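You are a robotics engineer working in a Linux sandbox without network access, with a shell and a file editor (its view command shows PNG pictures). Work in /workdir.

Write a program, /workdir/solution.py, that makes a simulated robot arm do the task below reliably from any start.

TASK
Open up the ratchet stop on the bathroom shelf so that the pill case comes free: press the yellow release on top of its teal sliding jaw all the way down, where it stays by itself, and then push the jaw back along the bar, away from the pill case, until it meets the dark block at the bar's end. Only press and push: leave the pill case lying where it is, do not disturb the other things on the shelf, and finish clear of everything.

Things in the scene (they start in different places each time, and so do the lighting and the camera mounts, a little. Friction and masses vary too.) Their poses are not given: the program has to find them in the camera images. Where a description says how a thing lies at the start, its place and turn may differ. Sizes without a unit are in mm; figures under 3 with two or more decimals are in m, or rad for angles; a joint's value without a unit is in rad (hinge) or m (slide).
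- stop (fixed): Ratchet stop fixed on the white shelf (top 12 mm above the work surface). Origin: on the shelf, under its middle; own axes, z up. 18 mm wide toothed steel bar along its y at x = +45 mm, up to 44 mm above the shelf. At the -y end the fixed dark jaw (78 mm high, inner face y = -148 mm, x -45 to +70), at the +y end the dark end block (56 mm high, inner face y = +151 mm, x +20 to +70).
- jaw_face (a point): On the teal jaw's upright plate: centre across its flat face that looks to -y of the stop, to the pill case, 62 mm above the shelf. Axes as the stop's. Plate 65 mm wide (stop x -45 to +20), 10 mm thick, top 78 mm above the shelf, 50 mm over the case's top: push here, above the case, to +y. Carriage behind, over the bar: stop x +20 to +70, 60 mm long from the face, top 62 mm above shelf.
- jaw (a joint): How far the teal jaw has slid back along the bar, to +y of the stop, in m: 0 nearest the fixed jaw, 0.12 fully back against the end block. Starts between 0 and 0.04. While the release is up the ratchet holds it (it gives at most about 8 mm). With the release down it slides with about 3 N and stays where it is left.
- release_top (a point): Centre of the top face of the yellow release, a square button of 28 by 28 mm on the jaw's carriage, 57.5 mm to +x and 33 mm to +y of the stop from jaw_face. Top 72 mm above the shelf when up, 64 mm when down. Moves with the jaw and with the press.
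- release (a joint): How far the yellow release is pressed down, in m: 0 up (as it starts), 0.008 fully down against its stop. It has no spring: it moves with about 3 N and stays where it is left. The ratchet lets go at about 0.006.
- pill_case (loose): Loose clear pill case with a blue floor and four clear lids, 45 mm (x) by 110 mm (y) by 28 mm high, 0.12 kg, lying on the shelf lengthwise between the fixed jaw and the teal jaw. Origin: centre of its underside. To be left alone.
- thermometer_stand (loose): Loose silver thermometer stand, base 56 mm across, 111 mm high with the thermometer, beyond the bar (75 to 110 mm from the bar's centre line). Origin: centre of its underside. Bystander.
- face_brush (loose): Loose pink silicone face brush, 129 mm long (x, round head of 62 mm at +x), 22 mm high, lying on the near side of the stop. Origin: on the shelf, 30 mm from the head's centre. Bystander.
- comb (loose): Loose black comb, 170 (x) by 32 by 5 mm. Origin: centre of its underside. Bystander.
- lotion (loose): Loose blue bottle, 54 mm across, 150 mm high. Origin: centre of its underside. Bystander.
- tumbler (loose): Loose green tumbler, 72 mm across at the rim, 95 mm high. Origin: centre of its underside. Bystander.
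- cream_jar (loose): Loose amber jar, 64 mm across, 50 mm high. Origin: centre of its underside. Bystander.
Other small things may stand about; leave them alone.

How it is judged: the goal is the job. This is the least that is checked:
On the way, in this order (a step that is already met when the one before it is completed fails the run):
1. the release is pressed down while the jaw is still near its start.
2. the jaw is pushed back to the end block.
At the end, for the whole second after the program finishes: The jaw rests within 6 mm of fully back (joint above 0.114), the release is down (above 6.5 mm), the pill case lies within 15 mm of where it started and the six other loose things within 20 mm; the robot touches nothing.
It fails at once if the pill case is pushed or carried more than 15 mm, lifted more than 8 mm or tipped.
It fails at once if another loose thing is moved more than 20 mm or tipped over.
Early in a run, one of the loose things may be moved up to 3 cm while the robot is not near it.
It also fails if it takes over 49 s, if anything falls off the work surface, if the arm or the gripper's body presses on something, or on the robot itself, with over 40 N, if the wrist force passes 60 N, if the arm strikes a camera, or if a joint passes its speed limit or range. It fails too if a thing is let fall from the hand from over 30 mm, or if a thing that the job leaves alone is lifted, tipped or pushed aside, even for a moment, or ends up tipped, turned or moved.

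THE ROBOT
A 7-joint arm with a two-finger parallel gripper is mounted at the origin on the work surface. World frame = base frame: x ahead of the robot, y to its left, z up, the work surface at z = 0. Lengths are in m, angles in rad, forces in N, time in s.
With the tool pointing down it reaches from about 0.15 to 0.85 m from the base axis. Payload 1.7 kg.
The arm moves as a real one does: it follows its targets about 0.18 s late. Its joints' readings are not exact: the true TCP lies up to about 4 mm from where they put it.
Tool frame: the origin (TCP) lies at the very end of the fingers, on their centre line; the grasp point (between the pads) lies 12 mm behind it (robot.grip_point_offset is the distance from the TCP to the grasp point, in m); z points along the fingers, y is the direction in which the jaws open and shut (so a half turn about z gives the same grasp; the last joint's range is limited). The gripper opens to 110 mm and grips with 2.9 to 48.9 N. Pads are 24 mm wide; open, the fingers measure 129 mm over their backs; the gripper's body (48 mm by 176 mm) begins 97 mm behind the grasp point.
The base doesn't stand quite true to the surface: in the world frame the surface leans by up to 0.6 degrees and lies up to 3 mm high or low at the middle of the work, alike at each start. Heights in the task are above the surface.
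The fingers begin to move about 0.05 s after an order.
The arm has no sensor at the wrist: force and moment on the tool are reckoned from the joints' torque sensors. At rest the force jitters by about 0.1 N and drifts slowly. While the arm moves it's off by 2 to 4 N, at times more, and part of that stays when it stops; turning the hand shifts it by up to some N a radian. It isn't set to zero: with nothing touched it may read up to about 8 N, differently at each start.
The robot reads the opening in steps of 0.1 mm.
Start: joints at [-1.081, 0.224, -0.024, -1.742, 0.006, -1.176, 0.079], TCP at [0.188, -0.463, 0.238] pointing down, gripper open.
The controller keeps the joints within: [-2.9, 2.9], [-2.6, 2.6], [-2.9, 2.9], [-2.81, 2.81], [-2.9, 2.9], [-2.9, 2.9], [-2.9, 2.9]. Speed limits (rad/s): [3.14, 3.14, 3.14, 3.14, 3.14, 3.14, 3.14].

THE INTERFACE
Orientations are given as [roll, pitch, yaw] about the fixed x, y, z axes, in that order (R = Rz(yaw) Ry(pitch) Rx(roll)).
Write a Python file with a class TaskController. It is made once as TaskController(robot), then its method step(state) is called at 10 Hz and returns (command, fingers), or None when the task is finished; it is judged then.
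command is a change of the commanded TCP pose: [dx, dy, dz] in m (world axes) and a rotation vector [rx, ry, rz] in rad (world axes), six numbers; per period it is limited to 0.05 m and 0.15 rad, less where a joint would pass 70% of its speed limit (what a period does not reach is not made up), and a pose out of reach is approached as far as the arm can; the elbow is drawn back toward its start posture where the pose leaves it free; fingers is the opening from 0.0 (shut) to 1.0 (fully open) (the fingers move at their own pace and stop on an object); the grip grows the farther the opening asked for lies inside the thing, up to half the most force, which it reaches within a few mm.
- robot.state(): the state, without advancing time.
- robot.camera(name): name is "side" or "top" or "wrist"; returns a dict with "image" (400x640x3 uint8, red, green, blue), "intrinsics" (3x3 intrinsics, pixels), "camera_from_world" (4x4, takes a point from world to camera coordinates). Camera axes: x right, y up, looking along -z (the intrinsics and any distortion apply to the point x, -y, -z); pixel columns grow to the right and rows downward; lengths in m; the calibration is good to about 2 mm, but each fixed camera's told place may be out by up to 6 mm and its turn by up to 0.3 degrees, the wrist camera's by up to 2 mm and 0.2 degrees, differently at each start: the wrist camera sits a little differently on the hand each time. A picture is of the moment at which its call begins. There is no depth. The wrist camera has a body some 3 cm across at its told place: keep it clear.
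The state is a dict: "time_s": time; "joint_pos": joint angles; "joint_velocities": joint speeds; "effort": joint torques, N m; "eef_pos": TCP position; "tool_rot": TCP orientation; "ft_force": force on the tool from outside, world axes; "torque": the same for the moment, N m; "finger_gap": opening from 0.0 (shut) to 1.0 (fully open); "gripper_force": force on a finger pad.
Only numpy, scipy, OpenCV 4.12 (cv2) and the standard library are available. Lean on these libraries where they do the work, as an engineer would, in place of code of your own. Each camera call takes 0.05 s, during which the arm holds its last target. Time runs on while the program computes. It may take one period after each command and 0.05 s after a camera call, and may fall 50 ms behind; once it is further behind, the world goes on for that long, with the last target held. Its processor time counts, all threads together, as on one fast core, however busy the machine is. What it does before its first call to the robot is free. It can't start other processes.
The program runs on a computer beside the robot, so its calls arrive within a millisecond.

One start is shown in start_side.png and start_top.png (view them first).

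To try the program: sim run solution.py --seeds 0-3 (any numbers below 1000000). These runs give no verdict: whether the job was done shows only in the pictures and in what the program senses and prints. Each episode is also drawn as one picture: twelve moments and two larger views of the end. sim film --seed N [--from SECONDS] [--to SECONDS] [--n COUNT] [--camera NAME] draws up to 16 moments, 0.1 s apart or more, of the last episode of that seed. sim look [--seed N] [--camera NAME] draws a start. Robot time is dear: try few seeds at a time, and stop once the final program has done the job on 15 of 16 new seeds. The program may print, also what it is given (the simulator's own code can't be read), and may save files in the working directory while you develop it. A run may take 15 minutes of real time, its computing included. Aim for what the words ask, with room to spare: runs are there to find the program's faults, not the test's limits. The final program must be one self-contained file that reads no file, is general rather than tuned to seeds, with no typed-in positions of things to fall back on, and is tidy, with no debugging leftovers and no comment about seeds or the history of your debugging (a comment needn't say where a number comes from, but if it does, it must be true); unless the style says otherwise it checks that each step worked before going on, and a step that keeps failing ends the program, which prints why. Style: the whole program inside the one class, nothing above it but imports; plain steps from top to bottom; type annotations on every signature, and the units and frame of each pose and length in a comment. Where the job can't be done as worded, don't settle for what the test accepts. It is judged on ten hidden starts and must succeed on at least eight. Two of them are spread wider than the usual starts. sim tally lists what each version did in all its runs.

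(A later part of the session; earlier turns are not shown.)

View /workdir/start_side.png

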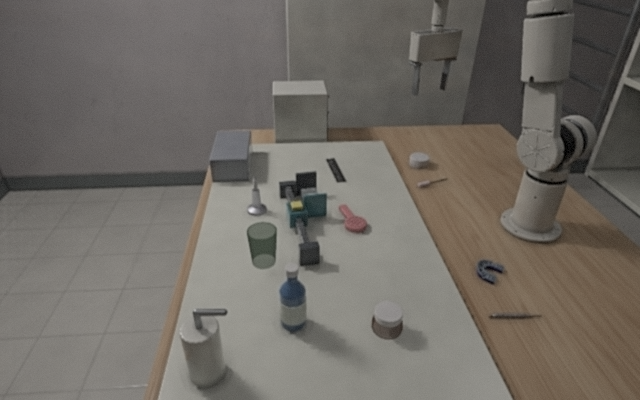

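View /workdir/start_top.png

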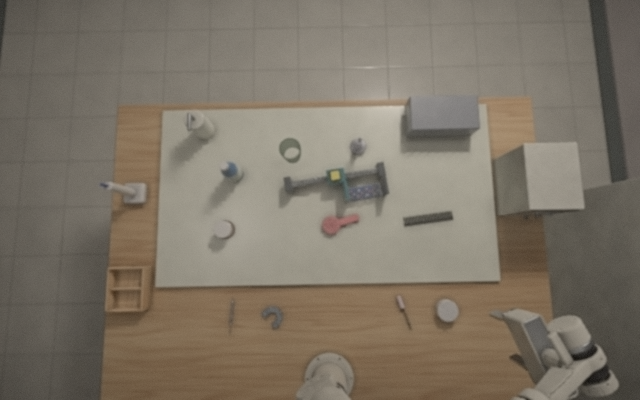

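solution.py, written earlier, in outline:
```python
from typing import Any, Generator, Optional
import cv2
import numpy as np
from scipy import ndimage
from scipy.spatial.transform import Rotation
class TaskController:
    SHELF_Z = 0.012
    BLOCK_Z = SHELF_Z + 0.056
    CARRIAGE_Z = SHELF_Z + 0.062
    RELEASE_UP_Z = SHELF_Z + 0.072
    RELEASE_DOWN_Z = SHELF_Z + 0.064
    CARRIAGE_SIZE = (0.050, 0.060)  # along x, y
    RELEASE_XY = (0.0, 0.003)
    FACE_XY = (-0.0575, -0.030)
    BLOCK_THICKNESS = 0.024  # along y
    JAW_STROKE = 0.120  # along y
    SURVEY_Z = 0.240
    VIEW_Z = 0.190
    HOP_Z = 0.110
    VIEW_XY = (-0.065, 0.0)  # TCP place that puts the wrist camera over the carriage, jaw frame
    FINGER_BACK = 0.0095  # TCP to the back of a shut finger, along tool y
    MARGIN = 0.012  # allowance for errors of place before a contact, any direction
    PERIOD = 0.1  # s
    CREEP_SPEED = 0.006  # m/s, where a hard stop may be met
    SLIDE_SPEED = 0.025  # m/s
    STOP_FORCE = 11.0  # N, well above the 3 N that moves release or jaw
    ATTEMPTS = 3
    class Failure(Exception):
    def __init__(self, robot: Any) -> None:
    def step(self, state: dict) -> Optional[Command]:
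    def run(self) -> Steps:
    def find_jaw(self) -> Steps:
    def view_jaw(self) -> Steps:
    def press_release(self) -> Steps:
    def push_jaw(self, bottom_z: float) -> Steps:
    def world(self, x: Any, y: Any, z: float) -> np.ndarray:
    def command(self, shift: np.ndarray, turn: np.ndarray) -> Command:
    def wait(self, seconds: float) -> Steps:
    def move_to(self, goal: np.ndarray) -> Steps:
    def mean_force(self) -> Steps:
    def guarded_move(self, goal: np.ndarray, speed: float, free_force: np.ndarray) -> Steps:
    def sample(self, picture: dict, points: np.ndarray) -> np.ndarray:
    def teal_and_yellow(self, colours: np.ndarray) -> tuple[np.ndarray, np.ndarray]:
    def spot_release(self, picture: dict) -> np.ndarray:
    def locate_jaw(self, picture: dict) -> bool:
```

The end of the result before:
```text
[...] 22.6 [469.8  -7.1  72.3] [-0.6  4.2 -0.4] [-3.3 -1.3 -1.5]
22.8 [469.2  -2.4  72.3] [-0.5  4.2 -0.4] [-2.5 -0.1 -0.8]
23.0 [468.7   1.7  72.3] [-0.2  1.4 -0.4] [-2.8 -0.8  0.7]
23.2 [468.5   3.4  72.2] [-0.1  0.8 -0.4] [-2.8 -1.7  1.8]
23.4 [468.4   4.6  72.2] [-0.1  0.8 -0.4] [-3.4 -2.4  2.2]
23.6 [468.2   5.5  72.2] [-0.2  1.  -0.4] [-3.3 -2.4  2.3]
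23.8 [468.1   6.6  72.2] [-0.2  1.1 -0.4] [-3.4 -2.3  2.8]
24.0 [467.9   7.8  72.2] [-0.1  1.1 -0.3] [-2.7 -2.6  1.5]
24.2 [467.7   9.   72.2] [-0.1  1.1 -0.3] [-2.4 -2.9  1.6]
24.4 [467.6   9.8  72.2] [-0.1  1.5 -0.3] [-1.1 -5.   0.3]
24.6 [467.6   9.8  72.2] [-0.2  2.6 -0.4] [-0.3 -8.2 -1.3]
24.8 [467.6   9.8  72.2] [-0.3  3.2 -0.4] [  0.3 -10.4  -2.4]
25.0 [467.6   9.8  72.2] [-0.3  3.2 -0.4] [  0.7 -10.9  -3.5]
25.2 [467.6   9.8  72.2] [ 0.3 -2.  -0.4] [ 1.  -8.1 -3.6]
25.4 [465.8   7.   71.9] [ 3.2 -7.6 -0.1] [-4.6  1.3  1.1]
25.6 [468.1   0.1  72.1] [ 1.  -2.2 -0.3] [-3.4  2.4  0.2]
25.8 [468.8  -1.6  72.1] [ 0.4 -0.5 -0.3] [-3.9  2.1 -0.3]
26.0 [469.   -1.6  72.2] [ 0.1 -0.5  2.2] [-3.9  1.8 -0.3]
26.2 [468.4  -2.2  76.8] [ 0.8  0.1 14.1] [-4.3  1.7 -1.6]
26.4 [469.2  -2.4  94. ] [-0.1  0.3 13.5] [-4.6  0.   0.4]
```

```bash
cd /workdir; cat > solution.py <<'E'
from typing import Any, Generator

import cv2
import numpy as np
from scipy import ndimage
from scipy.spatial.transform import Rotation


class TaskController:
    """Presses the ratchet stop's release and pushes its jaw back, with shut fingertips.

    Lengths are in m, angles in rad, forces in N, times in s.
    World frame: the robot's base frame, z = 0 on the work surface.
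    Jaw frame: the stop's axes (y along the bar toward the end block, z up), with the
    origin on the work surface under the middle of the teal carriage.
    Each step is a generator that yields one command per control period.
    """

    Command = tuple[np.ndarray, float]  # TCP change (m and rad, world frame), finger opening
    Steps = Generator[Command, None, Any]

    # The stop, in m, jaw frame.
    SHELF_Z = 0.012
    BLOCK_Z = SHELF_Z + 0.056
    CARRIAGE_Z = SHELF_Z + 0.062
    RELEASE_UP_Z = SHELF_Z + 0.072
    RELEASE_DOWN_Z = SHELF_Z + 0.064
    RELEASE_XY = (0.0, 0.003)
    FACE_XY = (-0.0575, -0.030)
    CARRIAGE_SIZE = (0.050, 0.060)  # along x, y
    BLOCK_THICKNESS = 0.024  # along y, as seen in wrist pictures
    JAW_STROKE = 0.120  # along y
    RATCHET_GIVE = 0.008  # along y, the most that a locked jaw moves

    # The hand, in m, jaw frame.
    SURVEY_TCP = (-0.050, 0.0, 0.240)  # first look, high above everything on the shelf
    VIEW_TCPS = (  # wrist camera over the carriage; the later ones dodge glare
        (-0.065, 0.0, 0.190),
        (-0.045, 0.030, 0.200),
        (-0.045, -0.020, 0.230),
    )
    HOP_Z = 0.110  # TCP height that clears the whole stop
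    FINGER_BACK = 0.0095  # from the TCP to the back of a shut finger, along y
    MARGIN = 0.012  # allowance for errors of place around a contact, any direction

    PERIOD = 0.1  # s
    CREEP_SPEED = 0.006  # m/s, where a hard stop may be met
    SLIDE_SPEED = 0.025  # m/s, where none is expected
    STOP_FORCE = 12.0  # N, well above the 3 N that moves the release or the jaw
    ATTEMPTS = 3
    LAST_RETRY_TIME = 31.0  # s, a later retry might not end within the time allowed

    def __init__(self, robot: Any) -> None:
        self.robot = robot
        self.state = robot.state()
        self.target = np.array(self.state["eef_pos"])  # commanded TCP place, m, world frame
        self.jaw_origin = np.zeros(3)  # origin of the jaw frame, m, world frame
        self.jaw_yaw = 0.0  # turn of the jaw frame about world z, rad
        self.steps = self.run()

    def step(self, state: dict) -> Command | None:
        self.state = state
        try:
            return next(self.steps, None)
        except RuntimeError as reason:
            print(f"Stopped: {reason}.")
            return None

    # ---------------------------------------------------------------- the job

    def run(self) -> Steps:
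        # 1. Find the jaw and see how far it has to go.
        yield from self.find_jaw()
        gap = yield from self.view_jaw()  # carriage to end block, m, jaw frame y

        # 2. Press the release down to its stop.
        bottom_z = yield from self.press_release()  # TCP height there, m, world frame

        # 3. Push the jaw back, withdraw, and look whether it is at the end block.
        for _ in range(self.ATTEMPTS):
            gap_before = gap  # m, jaw frame y
            felt_stop = yield from self.push_jaw(gap, bottom_z)
            gap = yield from self.view_jaw()
            if felt_stop and gap < 0.003:
                print(f"Done: release down, jaw {max(gap, 0.0) * 1000:.1f} mm from the end block.")
                return
            still_locked = gap > self.MARGIN > gap_before - gap
            if still_locked and self.state["time_s"] < self.LAST_RETRY_TIME:
                bottom_z = yield from self.press_release()
            if self.state["time_s"] > self.LAST_RETRY_TIME:
                break
        raise RuntimeError(f"the jaw did not come to rest at the end block (gap {gap * 1000:.0f} mm)")

    def find_jaw(self) -> Steps:
        """Visit the top camera's best guesses until the wrist camera confirms one."""
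        for guess in self.guess_release(self.robot.camera("top")):
            self.jaw_origin = guess
            yield from self.move_to(self.world(*self.SURVEY_TCP))
            if self.locate_jaw(self.robot.camera("wrist")):
                return
            yield from self.move_to(self.world(*self.VIEW_TCPS[1]))
            if self.locate_jaw(self.robot.camera("wrist")):
                return
        raise RuntimeError("the teal jaw was not found")

    def view_jaw(self) -> Steps:
        """Locate the jaw from above; return its distance to the end block (m, jaw frame y)."""
        for tcp in self.VIEW_TCPS:
            yield from self.move_to(self.world(*tcp))
            picture = self.robot.camera("wrist")
            if self.locate_jaw(picture) and (gap := self.measure_gap(picture)) is not None:
                return gap
        raise RuntimeError("the wrist camera does not see the jaw and the end block")

    def press_release(self) -> Steps:
        """Press the release to its stop; return the TCP's height there (m, world frame)."""
        last_bottom_z = np.inf  # m, world frame
        for _ in range(self.ATTEMPTS):
            yield from self.move_to(self.world(*self.RELEASE_XY, self.RELEASE_UP_Z + self.MARGIN))
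            free_force = yield from self.mean_force()
            deepest = self.world(*self.RELEASE_XY, self.RELEASE_DOWN_Z - self.MARGIN)
            felt_stop, trace = yield from self.guarded_move(deepest, self.CREEP_SPEED, free_force)
            bottom_z = self.state["eef_pos"][2]  # m, world frame
            yield from self.move_to(self.world(*self.RELEASE_XY, self.HOP_Z))

            # It is down if it gave way over its stroke, or if a second press gets no deeper.
            if felt_stop and abs(bottom_z - self.RELEASE_DOWN_Z) < 0.010:
                if self.felt_stroke(trace) > 0.0065 or abs(bottom_z - last_bottom_z) < 0.001:
                    return bottom_z
                last_bottom_z = bottom_z
            yield from self.view_jaw()
        raise RuntimeError("the release was not felt to go down to its stop")

    def push_jaw(self, gap: float, bottom_z: float) -> Steps:
        """Push the jaw back and withdraw; return whether a hard stop was felt.

        gap: the way to go (m, jaw frame y). bottom_z: the TCP's height on the pressed
        release (m, world frame), which gives the true height of the stop.
        """
        # TCP place at first touch, m, jaw frame: on the plate, far above the pill case.
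        x, y, z = self.FACE_XY[0], self.FACE_XY[1] - self.FINGER_BACK, bottom_z - 0.004

        # Come down in front of the plate.
        above = self.world(x, y - self.MARGIN, self.HOP_Z)  # m, world frame
        yield from self.move_to(above)
        free_force = yield from self.mean_force()
        blocked, _ = yield from self.guarded_move(
            self.world(x, y - self.MARGIN, z), self.SLIDE_SPEED, free_force)
        if blocked:
            yield from self.move_to(above)
            return False
        yield from self.wait(0.3)

        # Creep until the ratchet has proved free, slide, then creep up to the end block.
        free_force = yield from self.mean_force()
        proved_free = self.RATCHET_GIVE + 0.004  # m, jaw frame y
        legs = (  # jaw travel (m, jaw frame y) and speed (m/s)
            (proved_free, self.CREEP_SPEED),
            (max(proved_free, gap - 0.008), self.SLIDE_SPEED),
            (self.JAW_STROKE + self.MARGIN, self.CREEP_SPEED),
        )
        for travel, speed in legs:
            felt_stop, _ = yield from self.guarded_move(self.world(x, y + travel, z), speed, free_force)
            if felt_stop:
                break

        # Carry the jaw frame along, back away from the plate and rise.
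        along_bar = self.world(0.0, 1.0, 0.0) - self.jaw_origin
        pushed = (self.state["eef_pos"] - self.world(x, y, z)) @ along_bar  # m, jaw frame y
        self.jaw_origin = self.world(0.0, pushed, 0.0)
        yield from self.move_to(self.world(x, y - self.MARGIN, z))
        yield from self.move_to(self.world(x, y - self.MARGIN, self.HOP_Z))
        return felt_stop

    # ---------------------------------------------------------------- motion and touch

    def world(self, x: float | np.ndarray, y: float | np.ndarray, z: float) -> np.ndarray:
        """The world-frame places (m) of the jaw-frame points x, y, z (m)."""
        points = np.stack(np.broadcast_arrays(x, y, z), axis=-1)
        return self.jaw_origin + points @ Rotation.from_euler("z", self.jaw_yaw).as_matrix().T

    def command(self, shift: np.ndarray, turn: np.ndarray) -> Command:
        """One period's shift (m) and rotation vector (rad), world frame, fingers shut."""
        self.target = self.target + shift
        return np.concatenate([shift, turn]), 0.0

    def wait(self, seconds: float) -> Steps:
        for _ in range(round(seconds / self.PERIOD)):
            yield self.command(np.zeros(3), np.zeros(3))

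    def move_to(self, goal: np.ndarray) -> Steps:
        """Move the TCP to goal (m, world frame), pointing down, tool y along the bar."""
        attitude = Rotation.from_euler("xyz", [np.pi, 0.0, self.jaw_yaw])  # rad, world frame
        for _ in range(self.ATTEMPTS):
            shift = goal - self.target  # m, world frame
            turn = (attitude * Rotation.from_euler("xyz", self.state["tool_rot"]).inv()).as_rotvec()
            seconds = 0.4 + max(np.linalg.norm(shift) / 0.25, np.linalg.norm(turn) / 0.7)
            phase = np.linspace(0.0, np.pi, round(seconds / self.PERIOD) + 1)
            for share in np.diff(-np.cos(phase) / 2):
                yield self.command(shift * share, turn * share)
            for _ in range(2):
                yield from self.wait(0.4)
                if np.linalg.norm(self.state["eef_pos"] - goal) < 0.003:
                    return
            self.target = np.array(self.state["eef_pos"])
        raise RuntimeError(f"the arm does not reach {np.round(goal, 3)} (m, world frame)")

    def mean_force(self) -> Steps:
        """Hold still and return the mean force reading (N, world frame)."""
        readings = []
        for _ in range(2):
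            yield from self.wait(self.PERIOD)
            readings.append(self.state["ft_force"])
        return np.mean(readings, axis=0)

    def guarded_move(self, goal: np.ndarray, speed: float, free_force: np.ndarray) -> Steps:
        """Move straight toward goal (m, world frame) at speed (m/s) until a hard stop.

        free_force is the reading with nothing touched (N, world frame). Returns whether a
        stop was felt, and rows of the TCP's advance (m) and the resistance (N) along the way.
        """
        shift = goal - self.target  # m, world frame
        length = np.linalg.norm(shift)  # m
        count = round(length / (speed * self.PERIOD))
        trace = []
        for _ in range(count):
            yield self.command(shift / count, np.zeros(3))
            resistance = (free_force - self.state["ft_force"]) @ shift / length
            trace.append((self.state["eef_pos"] @ shift / length, resistance))
            if resistance > self.STOP_FORCE:
                return True, np.array(trace)
        return False, np.array(trace)

    def felt_stroke(self, trace: np.ndarray) -> float:
        """How far (m, along the press) the release gave between first touch and hard stop."""
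        advance, resistance = trace.T
        soft = resistance[advance < advance[-1] - 0.001]
        if len(soft) < 6:
            return 0.0
        rise = np.correlate(soft, [-1, -1, -1, 1, 1, 1], "valid") / 3  # N
        touch = np.argmax(rise)
        return advance[-1] - advance[touch + 2] if rise[touch] > 1.2 else 0.0

    # ---------------------------------------------------------------- vision

    def sample(self, picture: dict, points: np.ndarray) -> np.ndarray:
        """The picture's colours at a grid of points (m, world frame)."""
        pose = picture["camera_from_world"]
        rays = (points @ pose[:3, :3].T + pose[:3, 3]) * [1, -1, -1]
        pixels = rays @ picture["intrinsics"].T
        pixels = (pixels[..., :2] / pixels[..., 2:]).astype(np.float32)
        image = picture["image"].astype(np.float32)
        return cv2.remap(image, pixels, None, cv2.INTER_LINEAR, borderMode=cv2.BORDER_REPLICATE)

    def teal_and_yellow(self, colours: np.ndarray) -> tuple[np.ndarray, np.ndarray]:
        """How teal and how yellow each sample is; the white shelf (the median) scores zero."""
        white = np.median(colours[::4, ::4], axis=(0, 1))
        red, green, blue = np.moveaxis(colours * (white.mean() / white), -1, 0)
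        total = red + green + blue + 30.0
        teal = (green - red - np.maximum(blue - green, 0.0)) / total
        return teal, (np.minimum(red, green) - blue) / total

    def guess_release(self, picture: dict) -> list[np.ndarray]:
        """Places (m, world frame, z = 0) of yellow spots with teal around them, best first."""
        x, y = np.mgrid[0.25:0.85:0.003, -0.45:0.45:0.003]  # m, world frame
        points = np.dstack([x, y, np.full_like(x, self.RELEASE_UP_Z)])
        teal, yellow = self.teal_and_yellow(self.sample(picture, points))
        spot = cv2.blur(yellow, (7, 7)) - cv2.blur(yellow, (23, 23))
        score = spot * cv2.blur(np.maximum(teal, 0.0), (23, 23))
        peaks = np.flatnonzero(score == ndimage.maximum_filter(score, 31))
        best = peaks[np.argsort(-score.flat[peaks])[:self.ATTEMPTS]]
        return [np.array([x.flat[i], y.flat[i], 0.0]) for i in best]

    def locate_jaw(self, picture: dict) -> bool:
        """Fit the jaw frame to the teal carriage near its last known place; False if not seen."""
        cell, reach = 0.0005, 0.11  # grid pitch and half width, m, jaw frame
        y, x = np.mgrid[-reach:reach:cell, -reach:reach:cell]
        teal, yellow = self.teal_and_yellow(self.sample(picture, self.world(x, y, self.CARRIAGE_Z)))

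        # The jaw is the release, its dark rim and the teal that adjoins them.
        yellow = cv2.blur(yellow, (41, 41))
        release = np.unravel_index(np.argmax(yellow), yellow.shape)
        if yellow[release] < 0.06:
            return False
        teal = cv2.GaussianBlur(teal, (0, 0), 1.0)
        is_teal = teal > max(0.025, 0.45 * np.percentile(teal, 98))
        labels, _ = ndimage.label(is_teal | (np.hypot(x - x[release], y - y[release]) < 0.021))
        jaw = ndimage.binary_fill_holes(labels == labels[release])

        # Opening it with a disc leaves the carriage and removes the thin plate.
        disc = cv2.getStructuringElement(cv2.MORPH_ELLIPSE, (41, 41))
        carriage = cv2.morphologyEx(jaw.astype(np.uint8), cv2.MORPH_OPEN, disc)
        plate = jaw & (carriage == 0)
        centre, size, degrees = cv2.minAreaRect(cv2.findNonZero(carriage))
        if np.abs(np.sort(size) * cell - self.CARRIAGE_SIZE).max() > 0.007 or not plate.any():
            return False
        centre = np.array(centre) * cell - reach  # m, jaw frame

        # Of the rectangle's four turns (rad, jaw frame), one has the plate where it belongs.
        plate_x, plate_y = np.array([np.median(x[plate]), np.median(y[plate])]) - centre
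        rough_turn = np.arctan2(plate_y, plate_x) - np.arctan2(self.FACE_XY[1], self.FACE_XY[0])
        turn = np.radians(degrees)
        turn += np.pi / 2 * np.round((rough_turn - turn) / (np.pi / 2))
        self.jaw_origin = self.world(*centre, 0.0)
        self.jaw_yaw += turn
        return True

    def measure_gap(self, picture: dict) -> float | None:
        """Distance from carriage to end block (m, jaw frame y); None if the block is not seen."""
        x, y = np.mgrid[-0.036:0.036:0.0005, 0.030:0.195:0.0005]  # m, jaw frame
        shade = np.log(self.sample(picture, self.world(x, y, self.BLOCK_Z)).mean(axis=2) + 5.0)
        x, y = x[:, 0], y[0]

        # Strips on both sides of the bar: two that cross the block and two that pass outside it.
        on = np.array([shade[abs(x - side * 0.017) < 0.004].mean(axis=0) for side in (-1, 1)])
        off = np.array([shade[side * x > 0.029].mean(axis=0) for side in (-1, 1)])

        # At the block's far edge the inner strips brighten and cease to be darker than the outer.
        darker = np.clip((off - on).min(axis=0), 0.0, 0.3)
        edge = np.minimum(ndimage.gaussian_filter1d(on.mean(axis=0), 3, order=1),
                          -ndimage.gaussian_filter1d(darker, 3, order=1))
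        gaps = y - self.BLOCK_THICKNESS - self.CARRIAGE_SIZE[1] / 2  # m, jaw frame y
        edge[(gaps < -0.006) | (gaps > self.JAW_STROKE + 0.008)] = 0.0
        return float(gaps[np.argmax(edge)]) if edge.max() > 0.008 else None
E
cat >> tail.txt <<'E'
    def locate_jaw(s,p):
        ok=_Base.locate_jaw(s,p); print('jaw',ok,s.jaw_origin[:2].round(4),round(np.degrees(s.jaw_yaw),1)); return ok
    def measure_gap(s,p):
        g=_Base.measure_gap(s,p); print('gap',g); return g
    def felt_stroke(s,t):
        g=_Base.felt_stroke(s,t); print('stroke',round(g,4),'bottom',round(-t[-1,0],4)); return g
E
cat > off.py <<'E'
import pickle,glob,numpy as np,cv2,time
from solution import TaskController as T
class R:
    def state(s): return {'eef_pos':np.zeros(3)}
for f in sorted(glob.glob('data/r_*')):
    L,_=pickle.load(open(f,'rb'));c=T(R()); print(np.round(c.guess_release(L[0]),3).tolist())
    for p in L[1:]:
        c.jaw_origin=p['origin'];c.jaw_yaw=p['yaw']
        t=time.time(); print(c.locate_jaw(p),c.jaw_origin.round(4),np.degrees(c.jaw_yaw).round(1), c.measure_gap(p),round(time.time()-t,3))
E
python3 off.py; cat solution.py tail.txt > dev.py; sim run dev.py --seeds 8-11
```

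```text
[[0.502, 0.102, 0.0], [0.511, 0.378, 0.0], [0.517, 0.447, 0.0]]
True [0.5069 0.1037 0.    ] -4.4 0.10200000000000001 0.086
True [0.5068 0.1035 0.    ] -5.2 0.10200000000000001 0.074
True [0.5068 0.1035 0.    ] -5.2 0.10200000000000001 0.071
True [0.5169 0.2062 0.    ] -5.2 -0.0005000000000000004 0.074
[[0.529, -0.048, 0.0], [0.724, 0.081, 0.0], [0.733, 0.033, 0.0]]
True [ 0.5321 -0.0455  0.    ] 7.8 0.10250000000000001 0.072
True [ 0.5323 -0.0456  0.    ] 7.9 0.10250000000000001 0.07
True [ 0.5325 -0.0453  0.    ] 7.1 0.10250000000000001 0.073
True [0.5201 0.0564 0.    ] 7.1 0.0 0.07
[[0.568, 0.162, 0.0], [0.484, 0.339, 0.0], [0.775, -0.447, 0.0]]
True [0.5731 0.1668 0.    ] 2.9 0.09250000000000003 0.067
True [0.5734 0.1667 0.    ] 2.4 0.09250000000000003 0.066
True [0.5733 0.1669 0.    ] 3.2 0.09250000000000003 0.066
True [0.5696 0.2597 0.    ] 2.4 0.0 0.066
seed 8: ran (27.4 s)
  peaks (forces smoothed over 0.04 s; joint_speed as a share of its limit): {'wrist_N': 15.44, 'joint_speed': 0.17}
  printed:
    jaw True [0.605  0.1274] -3.4
    jaw True [0.6053 0.1274] -3.4
    gap 0.08650000000000002
    stroke 0.0086 bottom 0.0762
    jaw True [0.6117 0.2144] -3.4
    gap 0.0
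    Done: release down, jaw 0.0 mm from the end block.
    data/r_0.604_0.123.pkl
seed 9: ran (28.1 s)
  peaks (forces smoothed over 0.04 s; joint_speed as a share of its limit): {'wrist_N': 16.39, 'joint_speed': 0.15}
  printed:
    jaw True [ 0.5418 -0.0529] -6.1
    jaw True [ 0.5416 -0.0531] -6.1
    gap 0.10250000000000001
    stroke 0.0085 bottom 0.0759
    jaw True [0.554  0.0488] -6.1
    gap 0.0005000000000000004
    Done: release down, jaw 0.5 mm from the end block.
    data/r_0.544_-0.051.pkl
seed 10: ran (28.3 s)
  peaks (forces smoothed over 0.04 s; joint_speed as a share of its limit): {'wrist_N': 16.17, 'joint_speed': 0.16}
  printed:
    jaw True [0.6336 0.0461] 5.0
    jaw True [0.6336 0.0459] 5.0
    gap 0.10950000000000001
    stroke 0.0084 bottom 0.0764
    jaw True [0.6248 0.1563] 5.0
    gap -0.0005000000000000004
    Done: release down, jaw 0.0 mm from the end block.
    data/r_0.628_0.045.pkl
seed 11: ran (28.6 s)
  peaks (forces smoothed over 0.04 s; joint_speed as a share of its limit): {'wrist_N': 16.54, 'joint_speed': 0.18}
  printed:
    jaw True [0.522  0.1055] 0.0
    jaw True [0.5222 0.1055] 0.0
    gap 0.1015
    stroke 0.0085 bottom 0.0757
    jaw True [0.5248 0.2087] 0.0
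    gap -0.0005000000000000004
    Done: release down, jaw 0.0 mm from the end block.
    data/r_0.517_0.102.pkl
seed 8 drawn, picture: /workdir/pics/film_12_8.png
seed 9 drawn, picture: /workdir/pics/film_12_9.png
seed 10 drawn, picture: /workdir/pics/film_12_10.png
seed 11 drawn, picture: /workdir/pics/film_12_11.png
4 run
```

View /workdir/pics/film_12_10.png

```bash
cd /workdir; cat > off2.py <<'E'
import pickle,glob,numpy as np,cv2
from solution import TaskController as T
class R:
    def state(s): return {'eef_pos':np.zeros(3)}
rng=np.random.default_rng(0);bad=0;n=0;E=[]
def aug(p):
    g=rng.uniform(.5,1.5)*rng.uniform(.88,1.12,3); im=p['image']*g
    im=im+(im.mean(2,keepdims=True)-im)*rng.uniform(0,.25)+rng.normal(0,3,im.shape)
    return dict(p,image=np.clip(im,0,255).astype('u1')),g
for f in sorted(glob.glob('data/r_*')):
    L,_=pickle.load(open(f,'rb'));c=T(R()); g0=c.guess_release(L[0])[0]
    for k in range(8):
        a,g=aug(L[0]); n+=1
        if np.linalg.norm(c.guess_release(a)[0]-g0)>.008: bad+=1;print('top',f,g)
        for i,p in enumerate(L[1:]):
            c.jaw_origin=p['origin'];c.jaw_yaw=p['yaw'];c.locate_jaw(p);o,y,gap=c.jaw_origin,c.jaw_yaw,c.measure_gap(p)
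            c.jaw_origin=o+np.r_[rng.uniform(-.015,.015,2),0];c.jaw_yaw=y+rng.uniform(-.8,.8)
            a,g=aug(p);ok=c.locate_jaw(a);g2=c.measure_gap(a) if ok else None;n+=1
            if not ok or g2 is None or abs(g2-gap)>.002: bad+=1;print(f,i,ok,gap,g2,g.round(2))
            else: E.append([np.linalg.norm(c.jaw_origin-o)*1e3,abs(np.degrees(c.jaw_yaw-y))])
print(bad,n,np.max(E,0))
E
python3 off2.py
```

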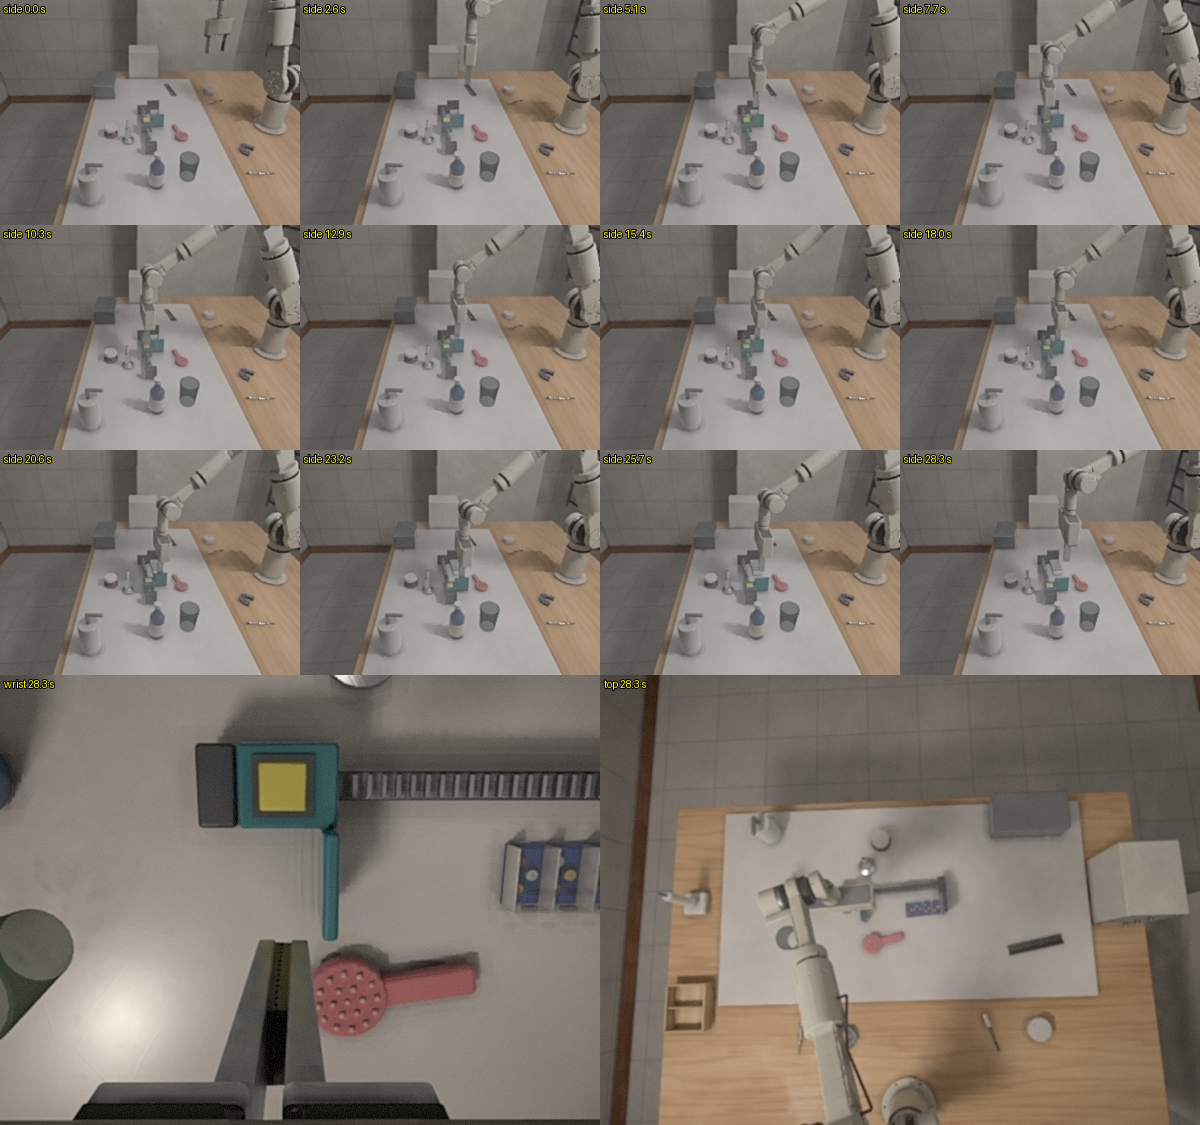

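```text
0 248 [  0.73312633 360.90744891]
```

```bash
cd /workdir; cat solution.py tail.txt > fault1.py; cat >> fault1.py <<'E'
    skipped=False
    def press_release(s):
        if not s.skipped:
            s.skipped=True; print('skipping press'); return 0.076
        print('press at',s.state['time_s'])
        return (yield from _Base.press_release(s))
E
cat solution.py tail.txt > fault2.py; cat >> fault2.py <<'E'
    n=0
    def felt_stroke(s,t):
        s.n+=1; g=_Base.felt_stroke(s,t); print('stroke',g,-t[-1,0]); return 0.0 if s.n==1 else g
E
sim run fault1.py --seeds 12; sim run fault2.py --seeds 13
```

```text
seed 12: ran (37.75 s)
  peaks (forces smoothed over 0.04 s; joint_speed as a share of its limit): {'wrist_N': 16.94, 'joint_speed': 0.16}
  printed:
    jaw True [ 0.5027 -0.0166] -10.3
    jaw True [ 0.5029 -0.0169] -10.3
    gap 0.11400000000000002
    skipping press
    jaw True [ 0.5031 -0.0147] -10.3
    gap 0.11150000000000002
    press at 13.95
    stroke 0.0085 bottom 0.0756
    jaw True [0.5231 0.0941] -10.3
    gap 0.0010000000000000009
    Done: release down, jaw 1.0 mm from the end block.
    data/r_0.499_-0.012.pkl
seed 12 drawn, picture: /workdir/pics/film_13_12.png
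1 run
seed 13: ran (35.45 s)
  peaks (forces smoothed over 0.04 s; joint_speed as a share of its limit): {'wrist_N': 18.03, 'joint_speed': 0.23}
  printed:
    jaw True [0.542  0.1077] 23.8
    jaw True [0.5421 0.1081] 23.8
    gap 0.08350000000000002
    stroke 0.008360702620950886 0.07579213471111283
    jaw True [0.5424 0.108 ] 23.8
    gap 0.08400000000000002
    stroke 0.0 0.07578263420743592
    jaw True [0.5093 0.1853] 23.8
    gap 0.0
    Done: release down, jaw 0.0 mm from the end block.
    data/r_0.544_0.111.pkl
seed 13 drawn, picture: /workdir/pics/film_14_13.png
1 run
```

```bash
cd /workdir; sim run solution.py --seeds 100-107
```

```text
seed 100: ran (28.2 s)
  peaks (forces smoothed over 0.04 s; joint_speed as a share of its limit): {'wrist_N': 15.45, 'joint_speed': 0.18}
  printed:
    Done: release down, jaw 0.0 mm from the end block.
seed 101: ran (27.7 s)
  peaks (forces smoothed over 0.04 s; joint_speed as a share of its limit): {'wrist_N': 16.82, 'joint_speed': 0.17}
  printed:
    Done: release down, jaw 0.5 mm from the end block.
seed 102: ran (26.7 s)
  peaks (forces smoothed over 0.04 s; joint_speed as a share of its limit): {'wrist_N': 16.51, 'joint_speed': 0.16}
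  printed:
    Done: release down, jaw 0.5 mm from the end block.
seed 103: ran (28.4 s)
  peaks (forces smoothed over 0.04 s; joint_speed as a share of its limit): {'wrist_N': 16.4, 'joint_speed': 0.19}
  printed:
    Done: release down, jaw 0.0 mm from the end block.
seed 104: ran (35.65 s)
  peaks (forces smoothed over 0.04 s; joint_speed as a share of its limit): {'wrist_N': 16.86, 'joint_speed': 0.24}
  printed:
    Stopped: the jaw did not come to rest at the end block (gap 23 mm).
seed 105: ran (28.4 s)
  peaks (forces smoothed over 0.04 s; joint_speed as a share of its limit): {'wrist_N': 14.25, 'joint_speed': 0.24}
  printed:
    Done: release down, jaw 0.0 mm from the end block.
seed 106: ran (28.6 s)
  peaks (forces smoothed over 0.04 s; joint_speed as a share of its limit): {'wrist_N': 15.01, 'joint_speed': 0.22}
  printed:
    Done: release down, jaw 0.0 mm from the end block.
seed 107: ran (27.5 s)
  peaks (forces smoothed over 0.04 s; joint_speed as a share of its limit): {'wrist_N': 15.33, 'joint_speed': 0.21}
  printed:
    Done: release down, jaw 0.0 mm from the end block.
seed 100 drawn, picture: /workdir/pics/film_22_100.png
seed 101 drawn, picture: /workdir/pics/film_22_101.png
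seed 102 drawn, picture: /workdir/pics/film_22_102.png
seed 103 drawn, picture: /workdir/pics/film_22_103.png
seed 104 drawn, picture: /workdir/pics/film_22_104.png
seed 105 drawn, picture: /workdir/pics/film_22_105.png
seed 106 drawn, picture: /workdir/pics/film_22_106.png
seed 107 drawn, picture: /workdir/pics/film_22_107.png
8 run
```

View /workdir/pics/film_22_104.png

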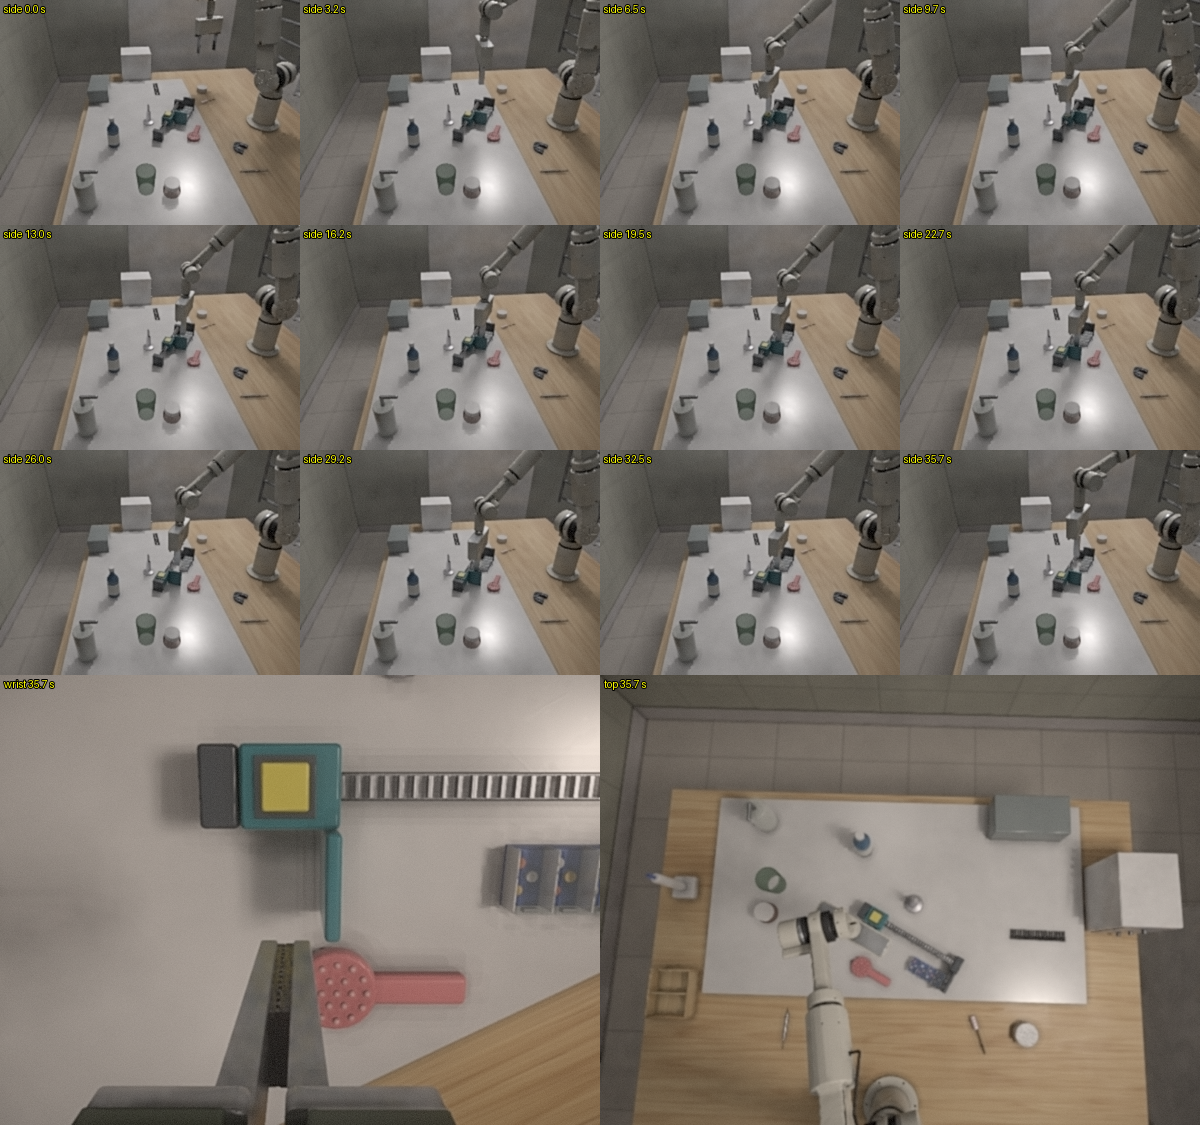

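```bash
cd /workdir; python3 - <<'E'
s=open('solution.py').read()
i=s.index('    def measure_gap(')
s=s[:i]+'''    def measure_gap(self, picture: dict) -> float | None:
        """Distance from carriage to end block (m, jaw frame y); None if the block is not seen."""
        cell = 0.0005  # grid pitch, m, jaw frame
        x, y = np.mgrid[-0.036:0.036:cell, 0.030:0.195:cell]
        shade = np.log(self.sample(picture, self.world(x, y, self.BLOCK_Z)).mean(axis=2) + 5.0)
        slope_x, slope_y = np.gradient(cv2.GaussianBlur(shade, (0, 0), 1.5))

        # Try each sample as the middle of the far edge of the block's top. That edge and both
        # side edges must go from dark to light, and the sides must end there: neither the
        # block's shadow nor its inner face has that outline.
        half_width = round(self.BLOCK_WIDTH / 2 / cell)  # samples
        far_edge = ndimage.uniform_filter1d(slope_y, 80, axis=0)
        along = ndimage.uniform_filter1d(slope_x, 30, axis=1)
        sides = np.minimum(np.roll(ndimage.maximum_filter1d(along, 3, axis=0), -half_width, axis=0),
                           np.roll(ndimage.maximum_filter1d(-along, 3, axis=0), half_width, axis=0))
        before, beyond = np.roll(sides, 20, axis=1), np.roll(sides, -20, axis=1)
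        score = np.minimum(far_edge, before - np.maximum(beyond, 0.0))

        gaps = y - self.BLOCK_THICKNESS - self.CARRIAGE_SIZE[1] / 2  # m, jaw frame y
        score[(abs(x) > 0.006) | (gaps < -0.006) | (gaps > self.JAW_STROKE + 0.008)] = 0.0
        return float(gaps.flat[np.argmax(score)]) if score.max() > 0.015 else None
'''
s=s.replace("    BLOCK_THICKNESS =","    BLOCK_WIDTH = 0.050  # along x\n    BLOCK_THICKNESS =")
open('solution.py','w').write(s)
E
cat solution.py tail.txt > dev.py; sim run dev.py --seeds 104
cat > off3.py <<'E'
import pickle,glob,numpy as np
src=open('solution.py').read().replace("        return float(gaps.flat","        self.dbg=(score.max(),score[abs(gaps-gaps.flat[np.argmax(score)])>.004].max())\n        return float(gaps.flat")
exec(src);T=TaskController
class R:
    def state(s): return {'eef_pos':np.zeros(3)}
for f in sorted(glob.glob('data/*')):
    L=pickle.load(open(f,'rb'))
    if 'r_' in f: L=L[0]
    c=T(R()); c.jaw_origin=c.guess_release(L[0])[0]; out=[]
    for p in [p for p in L if p['name']=='wrist'][:3 if 'p_' in f else 9]:
        if 'origin' in p: c.jaw_origin=p['origin'];c.jaw_yaw=p['yaw']
        c.locate_jaw(p);g=c.measure_gap(p);out.append(f"{g if g is None else round(g*1e3,1)} ({c.dbg[0]:.3f}/{c.dbg[1]:.3f})")
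    print(f,*out)
E
python3 off3.py; python3 off2.py
```

```text
seed 104: ran (27.3 s)
  peaks (forces smoothed over 0.04 s; joint_speed as a share of its limit): {'wrist_N': 16.86, 'joint_speed': 0.24}
  printed:
    jaw True [ 0.4917 -0.0201] 332.0
    jaw True [ 0.4918 -0.0199] 332.0
    gap 0.09200000000000003
    stroke 0.0086 bottom 0.0755
    jaw True [0.5357 0.0612] 332.0
    gap 0.0
    Done: release down, jaw 0.0 mm from the end block.
    data/r_0.487_-0.018.pkl
seed 104 drawn, picture: /workdir/pics/film_23_104.png
1 run
data/p_0.572_-0.009.pkl 92.0 (0.106/0.010) 91.5 (0.118/0.011) 91.5 (0.121/0.028)
data/p_0.634_-0.015.pkl 86.0 (0.089/0.033) 85.5 (0.110/0.015) 85.5 (0.119/0.053)
data/r_0.487_-0.018.pkl 70.5 (0.017/0.012) 92.0 (0.099/0.019) 0.0 (0.084/0.013)
data/r_0.499_-0.012.pkl 113.5 (0.103/0.011) 113.5 (0.113/0.010) 111.0 (0.109/0.009) 0.5 (0.113/0.007)
data/r_0.502_0.102.pkl 101.5 (0.114/0.058) 101.5 (0.122/0.028) 101.5 (0.122/0.025) -0.5 (0.126/0.005)
data/r_0.517_0.102.pkl 102.0 (0.130/0.008) 101.0 (0.137/0.012) -0.5 (0.121/0.014)
data/r_0.529_-0.048.pkl 101.5 (0.120/0.019) 102.0 (0.135/0.008) 101.5 (0.140/0.012) -1.0 (0.097/0.007)
data/r_0.544_-0.051.pkl 102.5 (0.099/0.026) 102.5 (0.095/0.019) 0.0 (0.104/0.005)
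data/r_0.544_0.111.pkl 83.5 (0.101/0.022) 83.5 (0.116/0.028) 83.5 (0.115/0.024) 0.0 (0.118/0.006)
data/r_0.568_0.162.pkl 92.5 (0.135/0.018) 92.5 (0.161/0.013) 92.5 (0.168/0.011) 0.0 (0.113/0.011)
data/r_0.604_0.123.pkl 86.0 (0.126/0.015) 86.0 (0.150/0.007) -0.5 (0.114/0.008)
data/r_0.628_0.045.pkl 108.5 (0.088/0.024) 108.5 (0.091/0.017) -1.0 (0.141/0.005)
0 360 [  1.08336663 361.02010473]
```

```bash
cd /workdir; sed -i 's/if score.max() > 0.015 else/if score.max() > 0.03 else/' solution.py; sim run solution.py --seeds 200-207 | grep -v drawn
```

```text
seed 200: ran (28.6 s)
  peaks (forces smoothed over 0.04 s; joint_speed as a share of its limit): {'wrist_N': 15.13, 'joint_speed': 0.19}
  printed:
    Done: release down, jaw 0.0 mm from the end block.
seed 201: ran (27.7 s)
  peaks (forces smoothed over 0.04 s; joint_speed as a share of its limit): {'wrist_N': 15.94, 'joint_speed': 0.22}
  printed:
    Done: release down, jaw 0.0 mm from the end block.
seed 202: ran (28.3 s)
  peaks (forces smoothed over 0.04 s; joint_speed as a share of its limit): {'wrist_N': 15.84, 'joint_speed': 0.18}
  printed:
    Done: release down, jaw 0.0 mm from the end block.
seed 203: ran (27.5 s)
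  peaks (forces smoothed over 0.04 s; joint_speed as a share of its limit): {'wrist_N': 16.18, 'joint_speed': 0.18}
  printed:
    Done: release down, jaw 0.0 mm from the end block.
seed 204: ran (28.1 s)
  peaks (forces smoothed over 0.04 s; joint_speed as a share of its limit): {'wrist_N': 16.33, 'joint_speed': 0.16}
  printed:
    Done: release down, jaw 0.0 mm from the end block.
seed 205: ran (27.7 s)
  peaks (forces smoothed over 0.04 s; joint_speed as a share of its limit): {'wrist_N': 18.27, 'joint_speed': 0.21}
  printed:
    Done: release down, jaw 0.0 mm from the end block.
seed 206: ran (29.4 s)
  peaks (forces smoothed over 0.04 s; joint_speed as a share of its limit): {'wrist_N': 18.39, 'joint_speed': 0.22}
  printed:
    Done: release down, jaw 0.0 mm from the end block.
seed 207: ran (27.0 s)
  peaks (forces smoothed over 0.04 s; joint_speed as a share of its limit): {'wrist_N': 15.52, 'joint_speed': 0.15}
  printed:
    Done: release down, jaw 0.5 mm from the end block.
8 run
```

```bash
cd /workdir; sim run solution.py --seeds 208-215 | grep -v drawn; sim tally; python3 - <<'E'
import cv2,glob,numpy as np
T=[]
for s in range(200,216):
    im=cv2.imread(glob.glob(f'pics/film_*_{s}.png')[0])
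    T.append(np.hstack([im[:225,:300],im[450:675,900:],cv2.resize(im[675:,:600],(300,225),interpolation=cv2.INTER_AREA)]))
for k in (0,1): cv2.imwrite(f'm{k}.png',np.vstack([np.hstack(T[i:i+2]) for i in range(8*k,8*k+8,2)]))
E
```

View /workdir/m0.png

View /workdir/m1.png

```text
seed 208: ran (28.5 s)
  peaks (forces smoothed over 0.04 s; joint_speed as a share of its limit): {'wrist_N': 15.97, 'joint_speed': 0.16}
  printed:
    Done: release down, jaw 0.5 mm from the end block.
seed 209: ran (28.4 s)
  peaks (forces smoothed over 0.04 s; joint_speed as a share of its limit): {'wrist_N': 16.65, 'joint_speed': 0.25}
  printed:
    Done: release down, jaw 0.0 mm from the end block.
seed 210: ran (28.0 s)
  peaks (forces smoothed over 0.04 s; joint_speed as a share of its limit): {'wrist_N': 13.27, 'joint_speed': 0.16}
  printed:
    Done: release down, jaw 0.5 mm from the end block.
seed 211: ran (28.25 s, 0.05 s of it while the program computed)
  peaks (forces smoothed over 0.04 s; joint_speed as a share of its limit): {'wrist_N': 16.69, 'joint_speed': 0.17}
  printed:
    Done: release down, jaw 0.0 mm from the end block.
seed 212: ran (27.8 s)
  peaks (forces smoothed over 0.04 s; joint_speed as a share of its limit): {'wrist_N': 16.28, 'joint_speed': 0.2}
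  printed:
    Done: release down, jaw 0.0 mm from the end block.
seed 213: ran (29.0 s)
  peaks (forces smoothed over 0.04 s; joint_speed as a share of its limit): {'wrist_N': 16.3, 'joint_speed': 0.26}
  printed:
    Done: release down, jaw 0.5 mm from the end block.
seed 214: ran (28.2 s)
  peaks (forces smoothed over 0.04 s; joint_speed as a share of its limit): {'wrist_N': 16.89, 'joint_speed': 0.2}
  printed:
    Done: release down, jaw 0.0 mm from the end block.
seed 215: ran (28.2 s)
  peaks (forces smoothed over 0.04 s; joint_speed as a share of its limit): {'wrist_N': 16.51, 'joint_speed': 0.21}
  printed:
    Done: release down, jaw 0.0 mm from the end block.
8 run
version 1, probe.py: 1 runs, on seeds 0; peak wrist force 0 N, highest fall 0 mm, largest shift of a thing to be left alone 0 mm
version 2, probe.py: 2 runs, on seeds 1-2; peak wrist force 0 N, highest fall 0 mm, largest shift of a thing to be left alone 0 mm
version 3, dev.py: 2 runs, on seeds 3-4; peak wrist force 21 N, highest fall 0 mm, largest shift of a thing to be left alone 0 mm
version 4, dev.py: 3 runs, on seeds 5-7; peak wrist force 18 N, highest fall 0 mm, largest shift of a thing to be left alone 0 mm
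version 5, dev.py: 4 runs, on seeds 8-11; peak wrist force 16 N, highest fall 0 mm, largest shift of a thing to be left alone 0 mm
version 6, fault1.py: 1 runs, on seeds 12; peak wrist force 17 N, highest fall 0 mm, largest shift of a thing to be left alone 0 mm
version 7, fault2.py: 1 runs, on seeds 13; peak wrist force 18 N, highest fall 0 mm, largest shift of a thing to be left alone 0 mm
version 8, solution.py: 8 runs, on seeds 100-107; peak wrist force 17 N, highest fall 0 mm, largest shift of a thing to be left alone 0 mm
version 9, dev.py: 1 runs, on seeds 104; peak wrist force 17 N, highest fall 0 mm, largest shift of a thing to be left alone 0 mm
version 10, solution.py as it stands: 16 runs, on seeds 200-215; peak wrist force 18 N, highest fall 0 mm, largest shift of a thing to be left alone 0 mm
```

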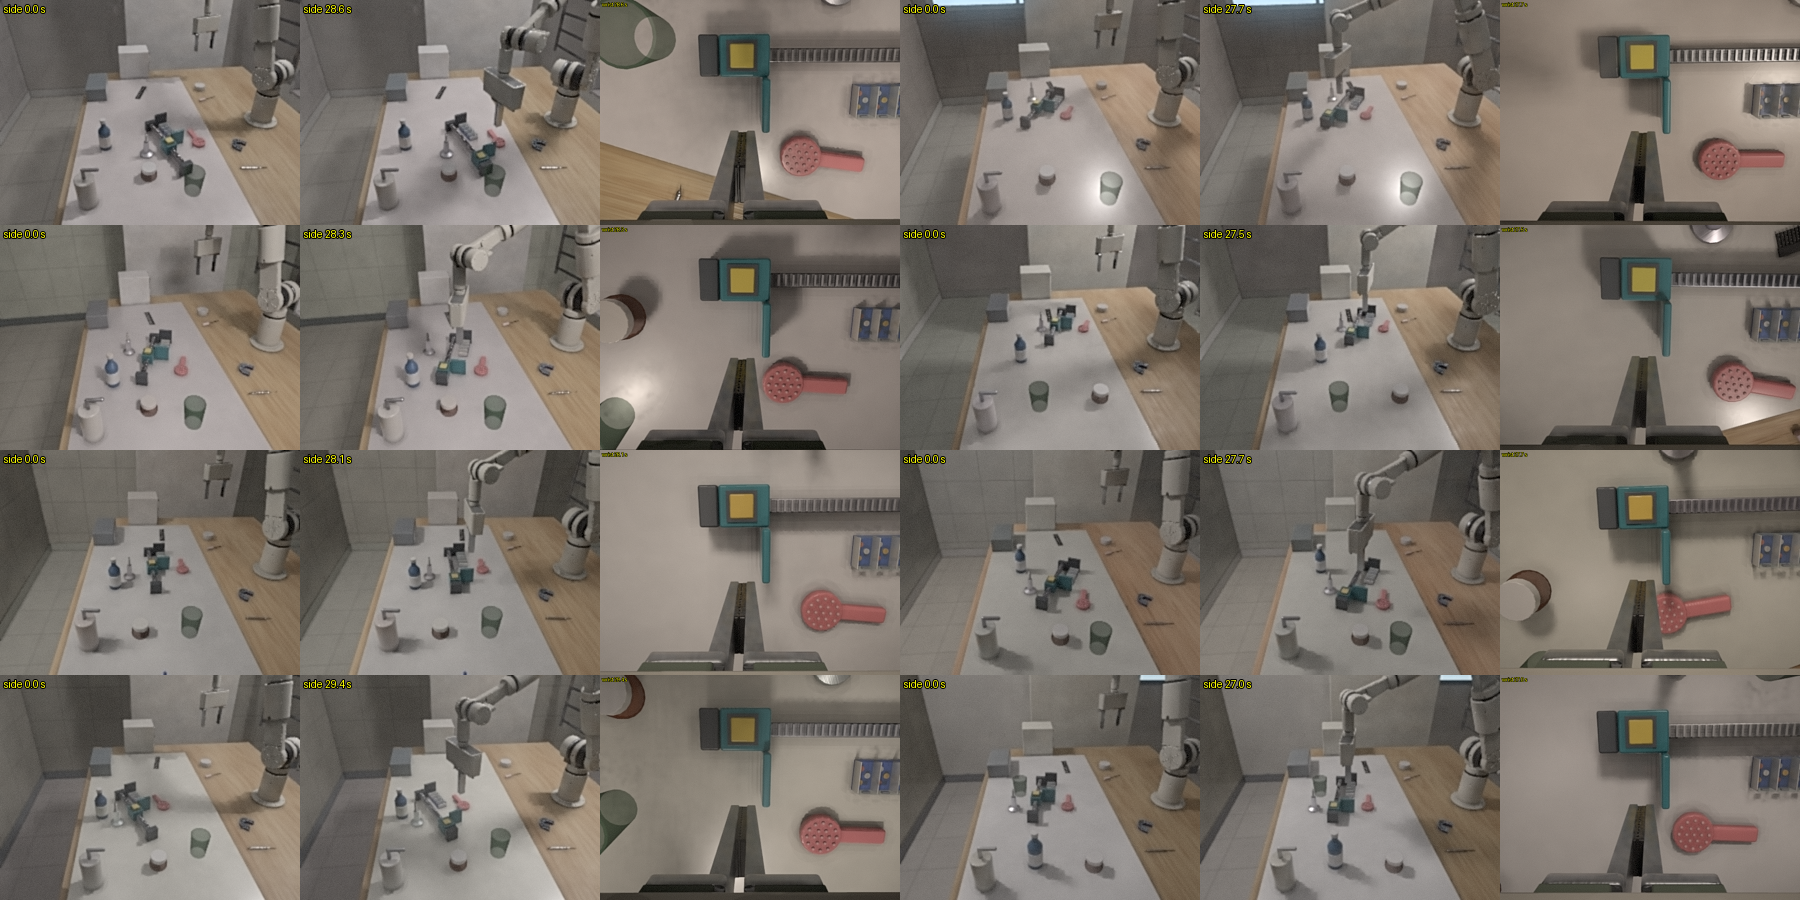

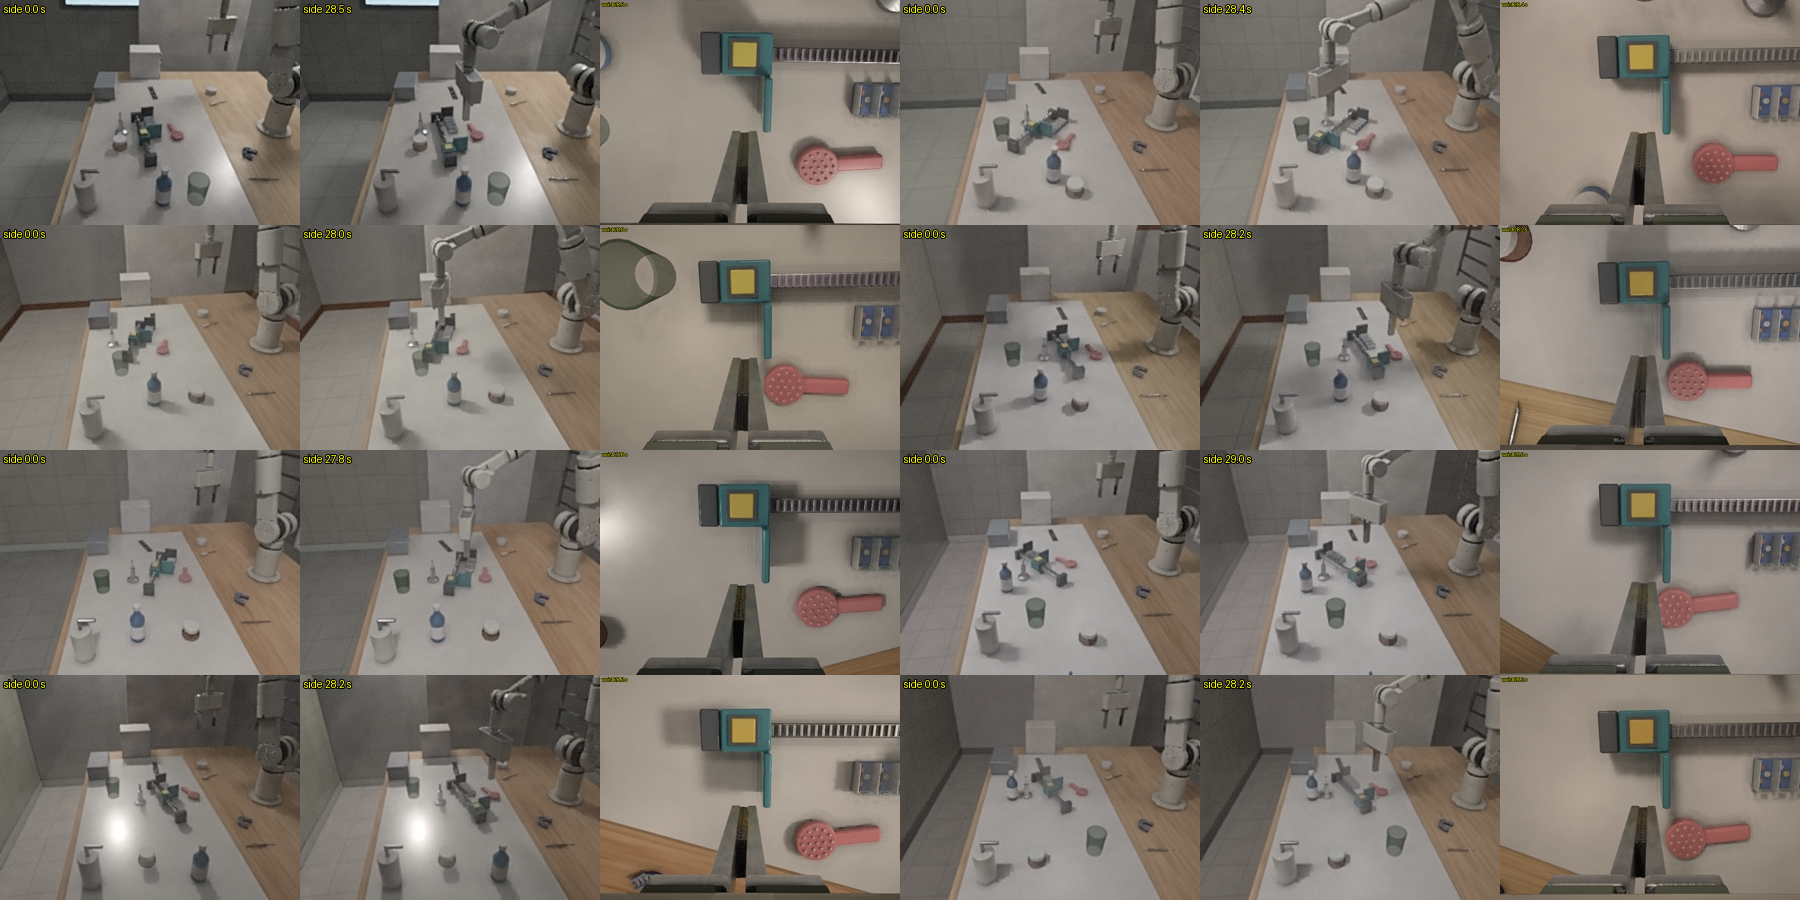

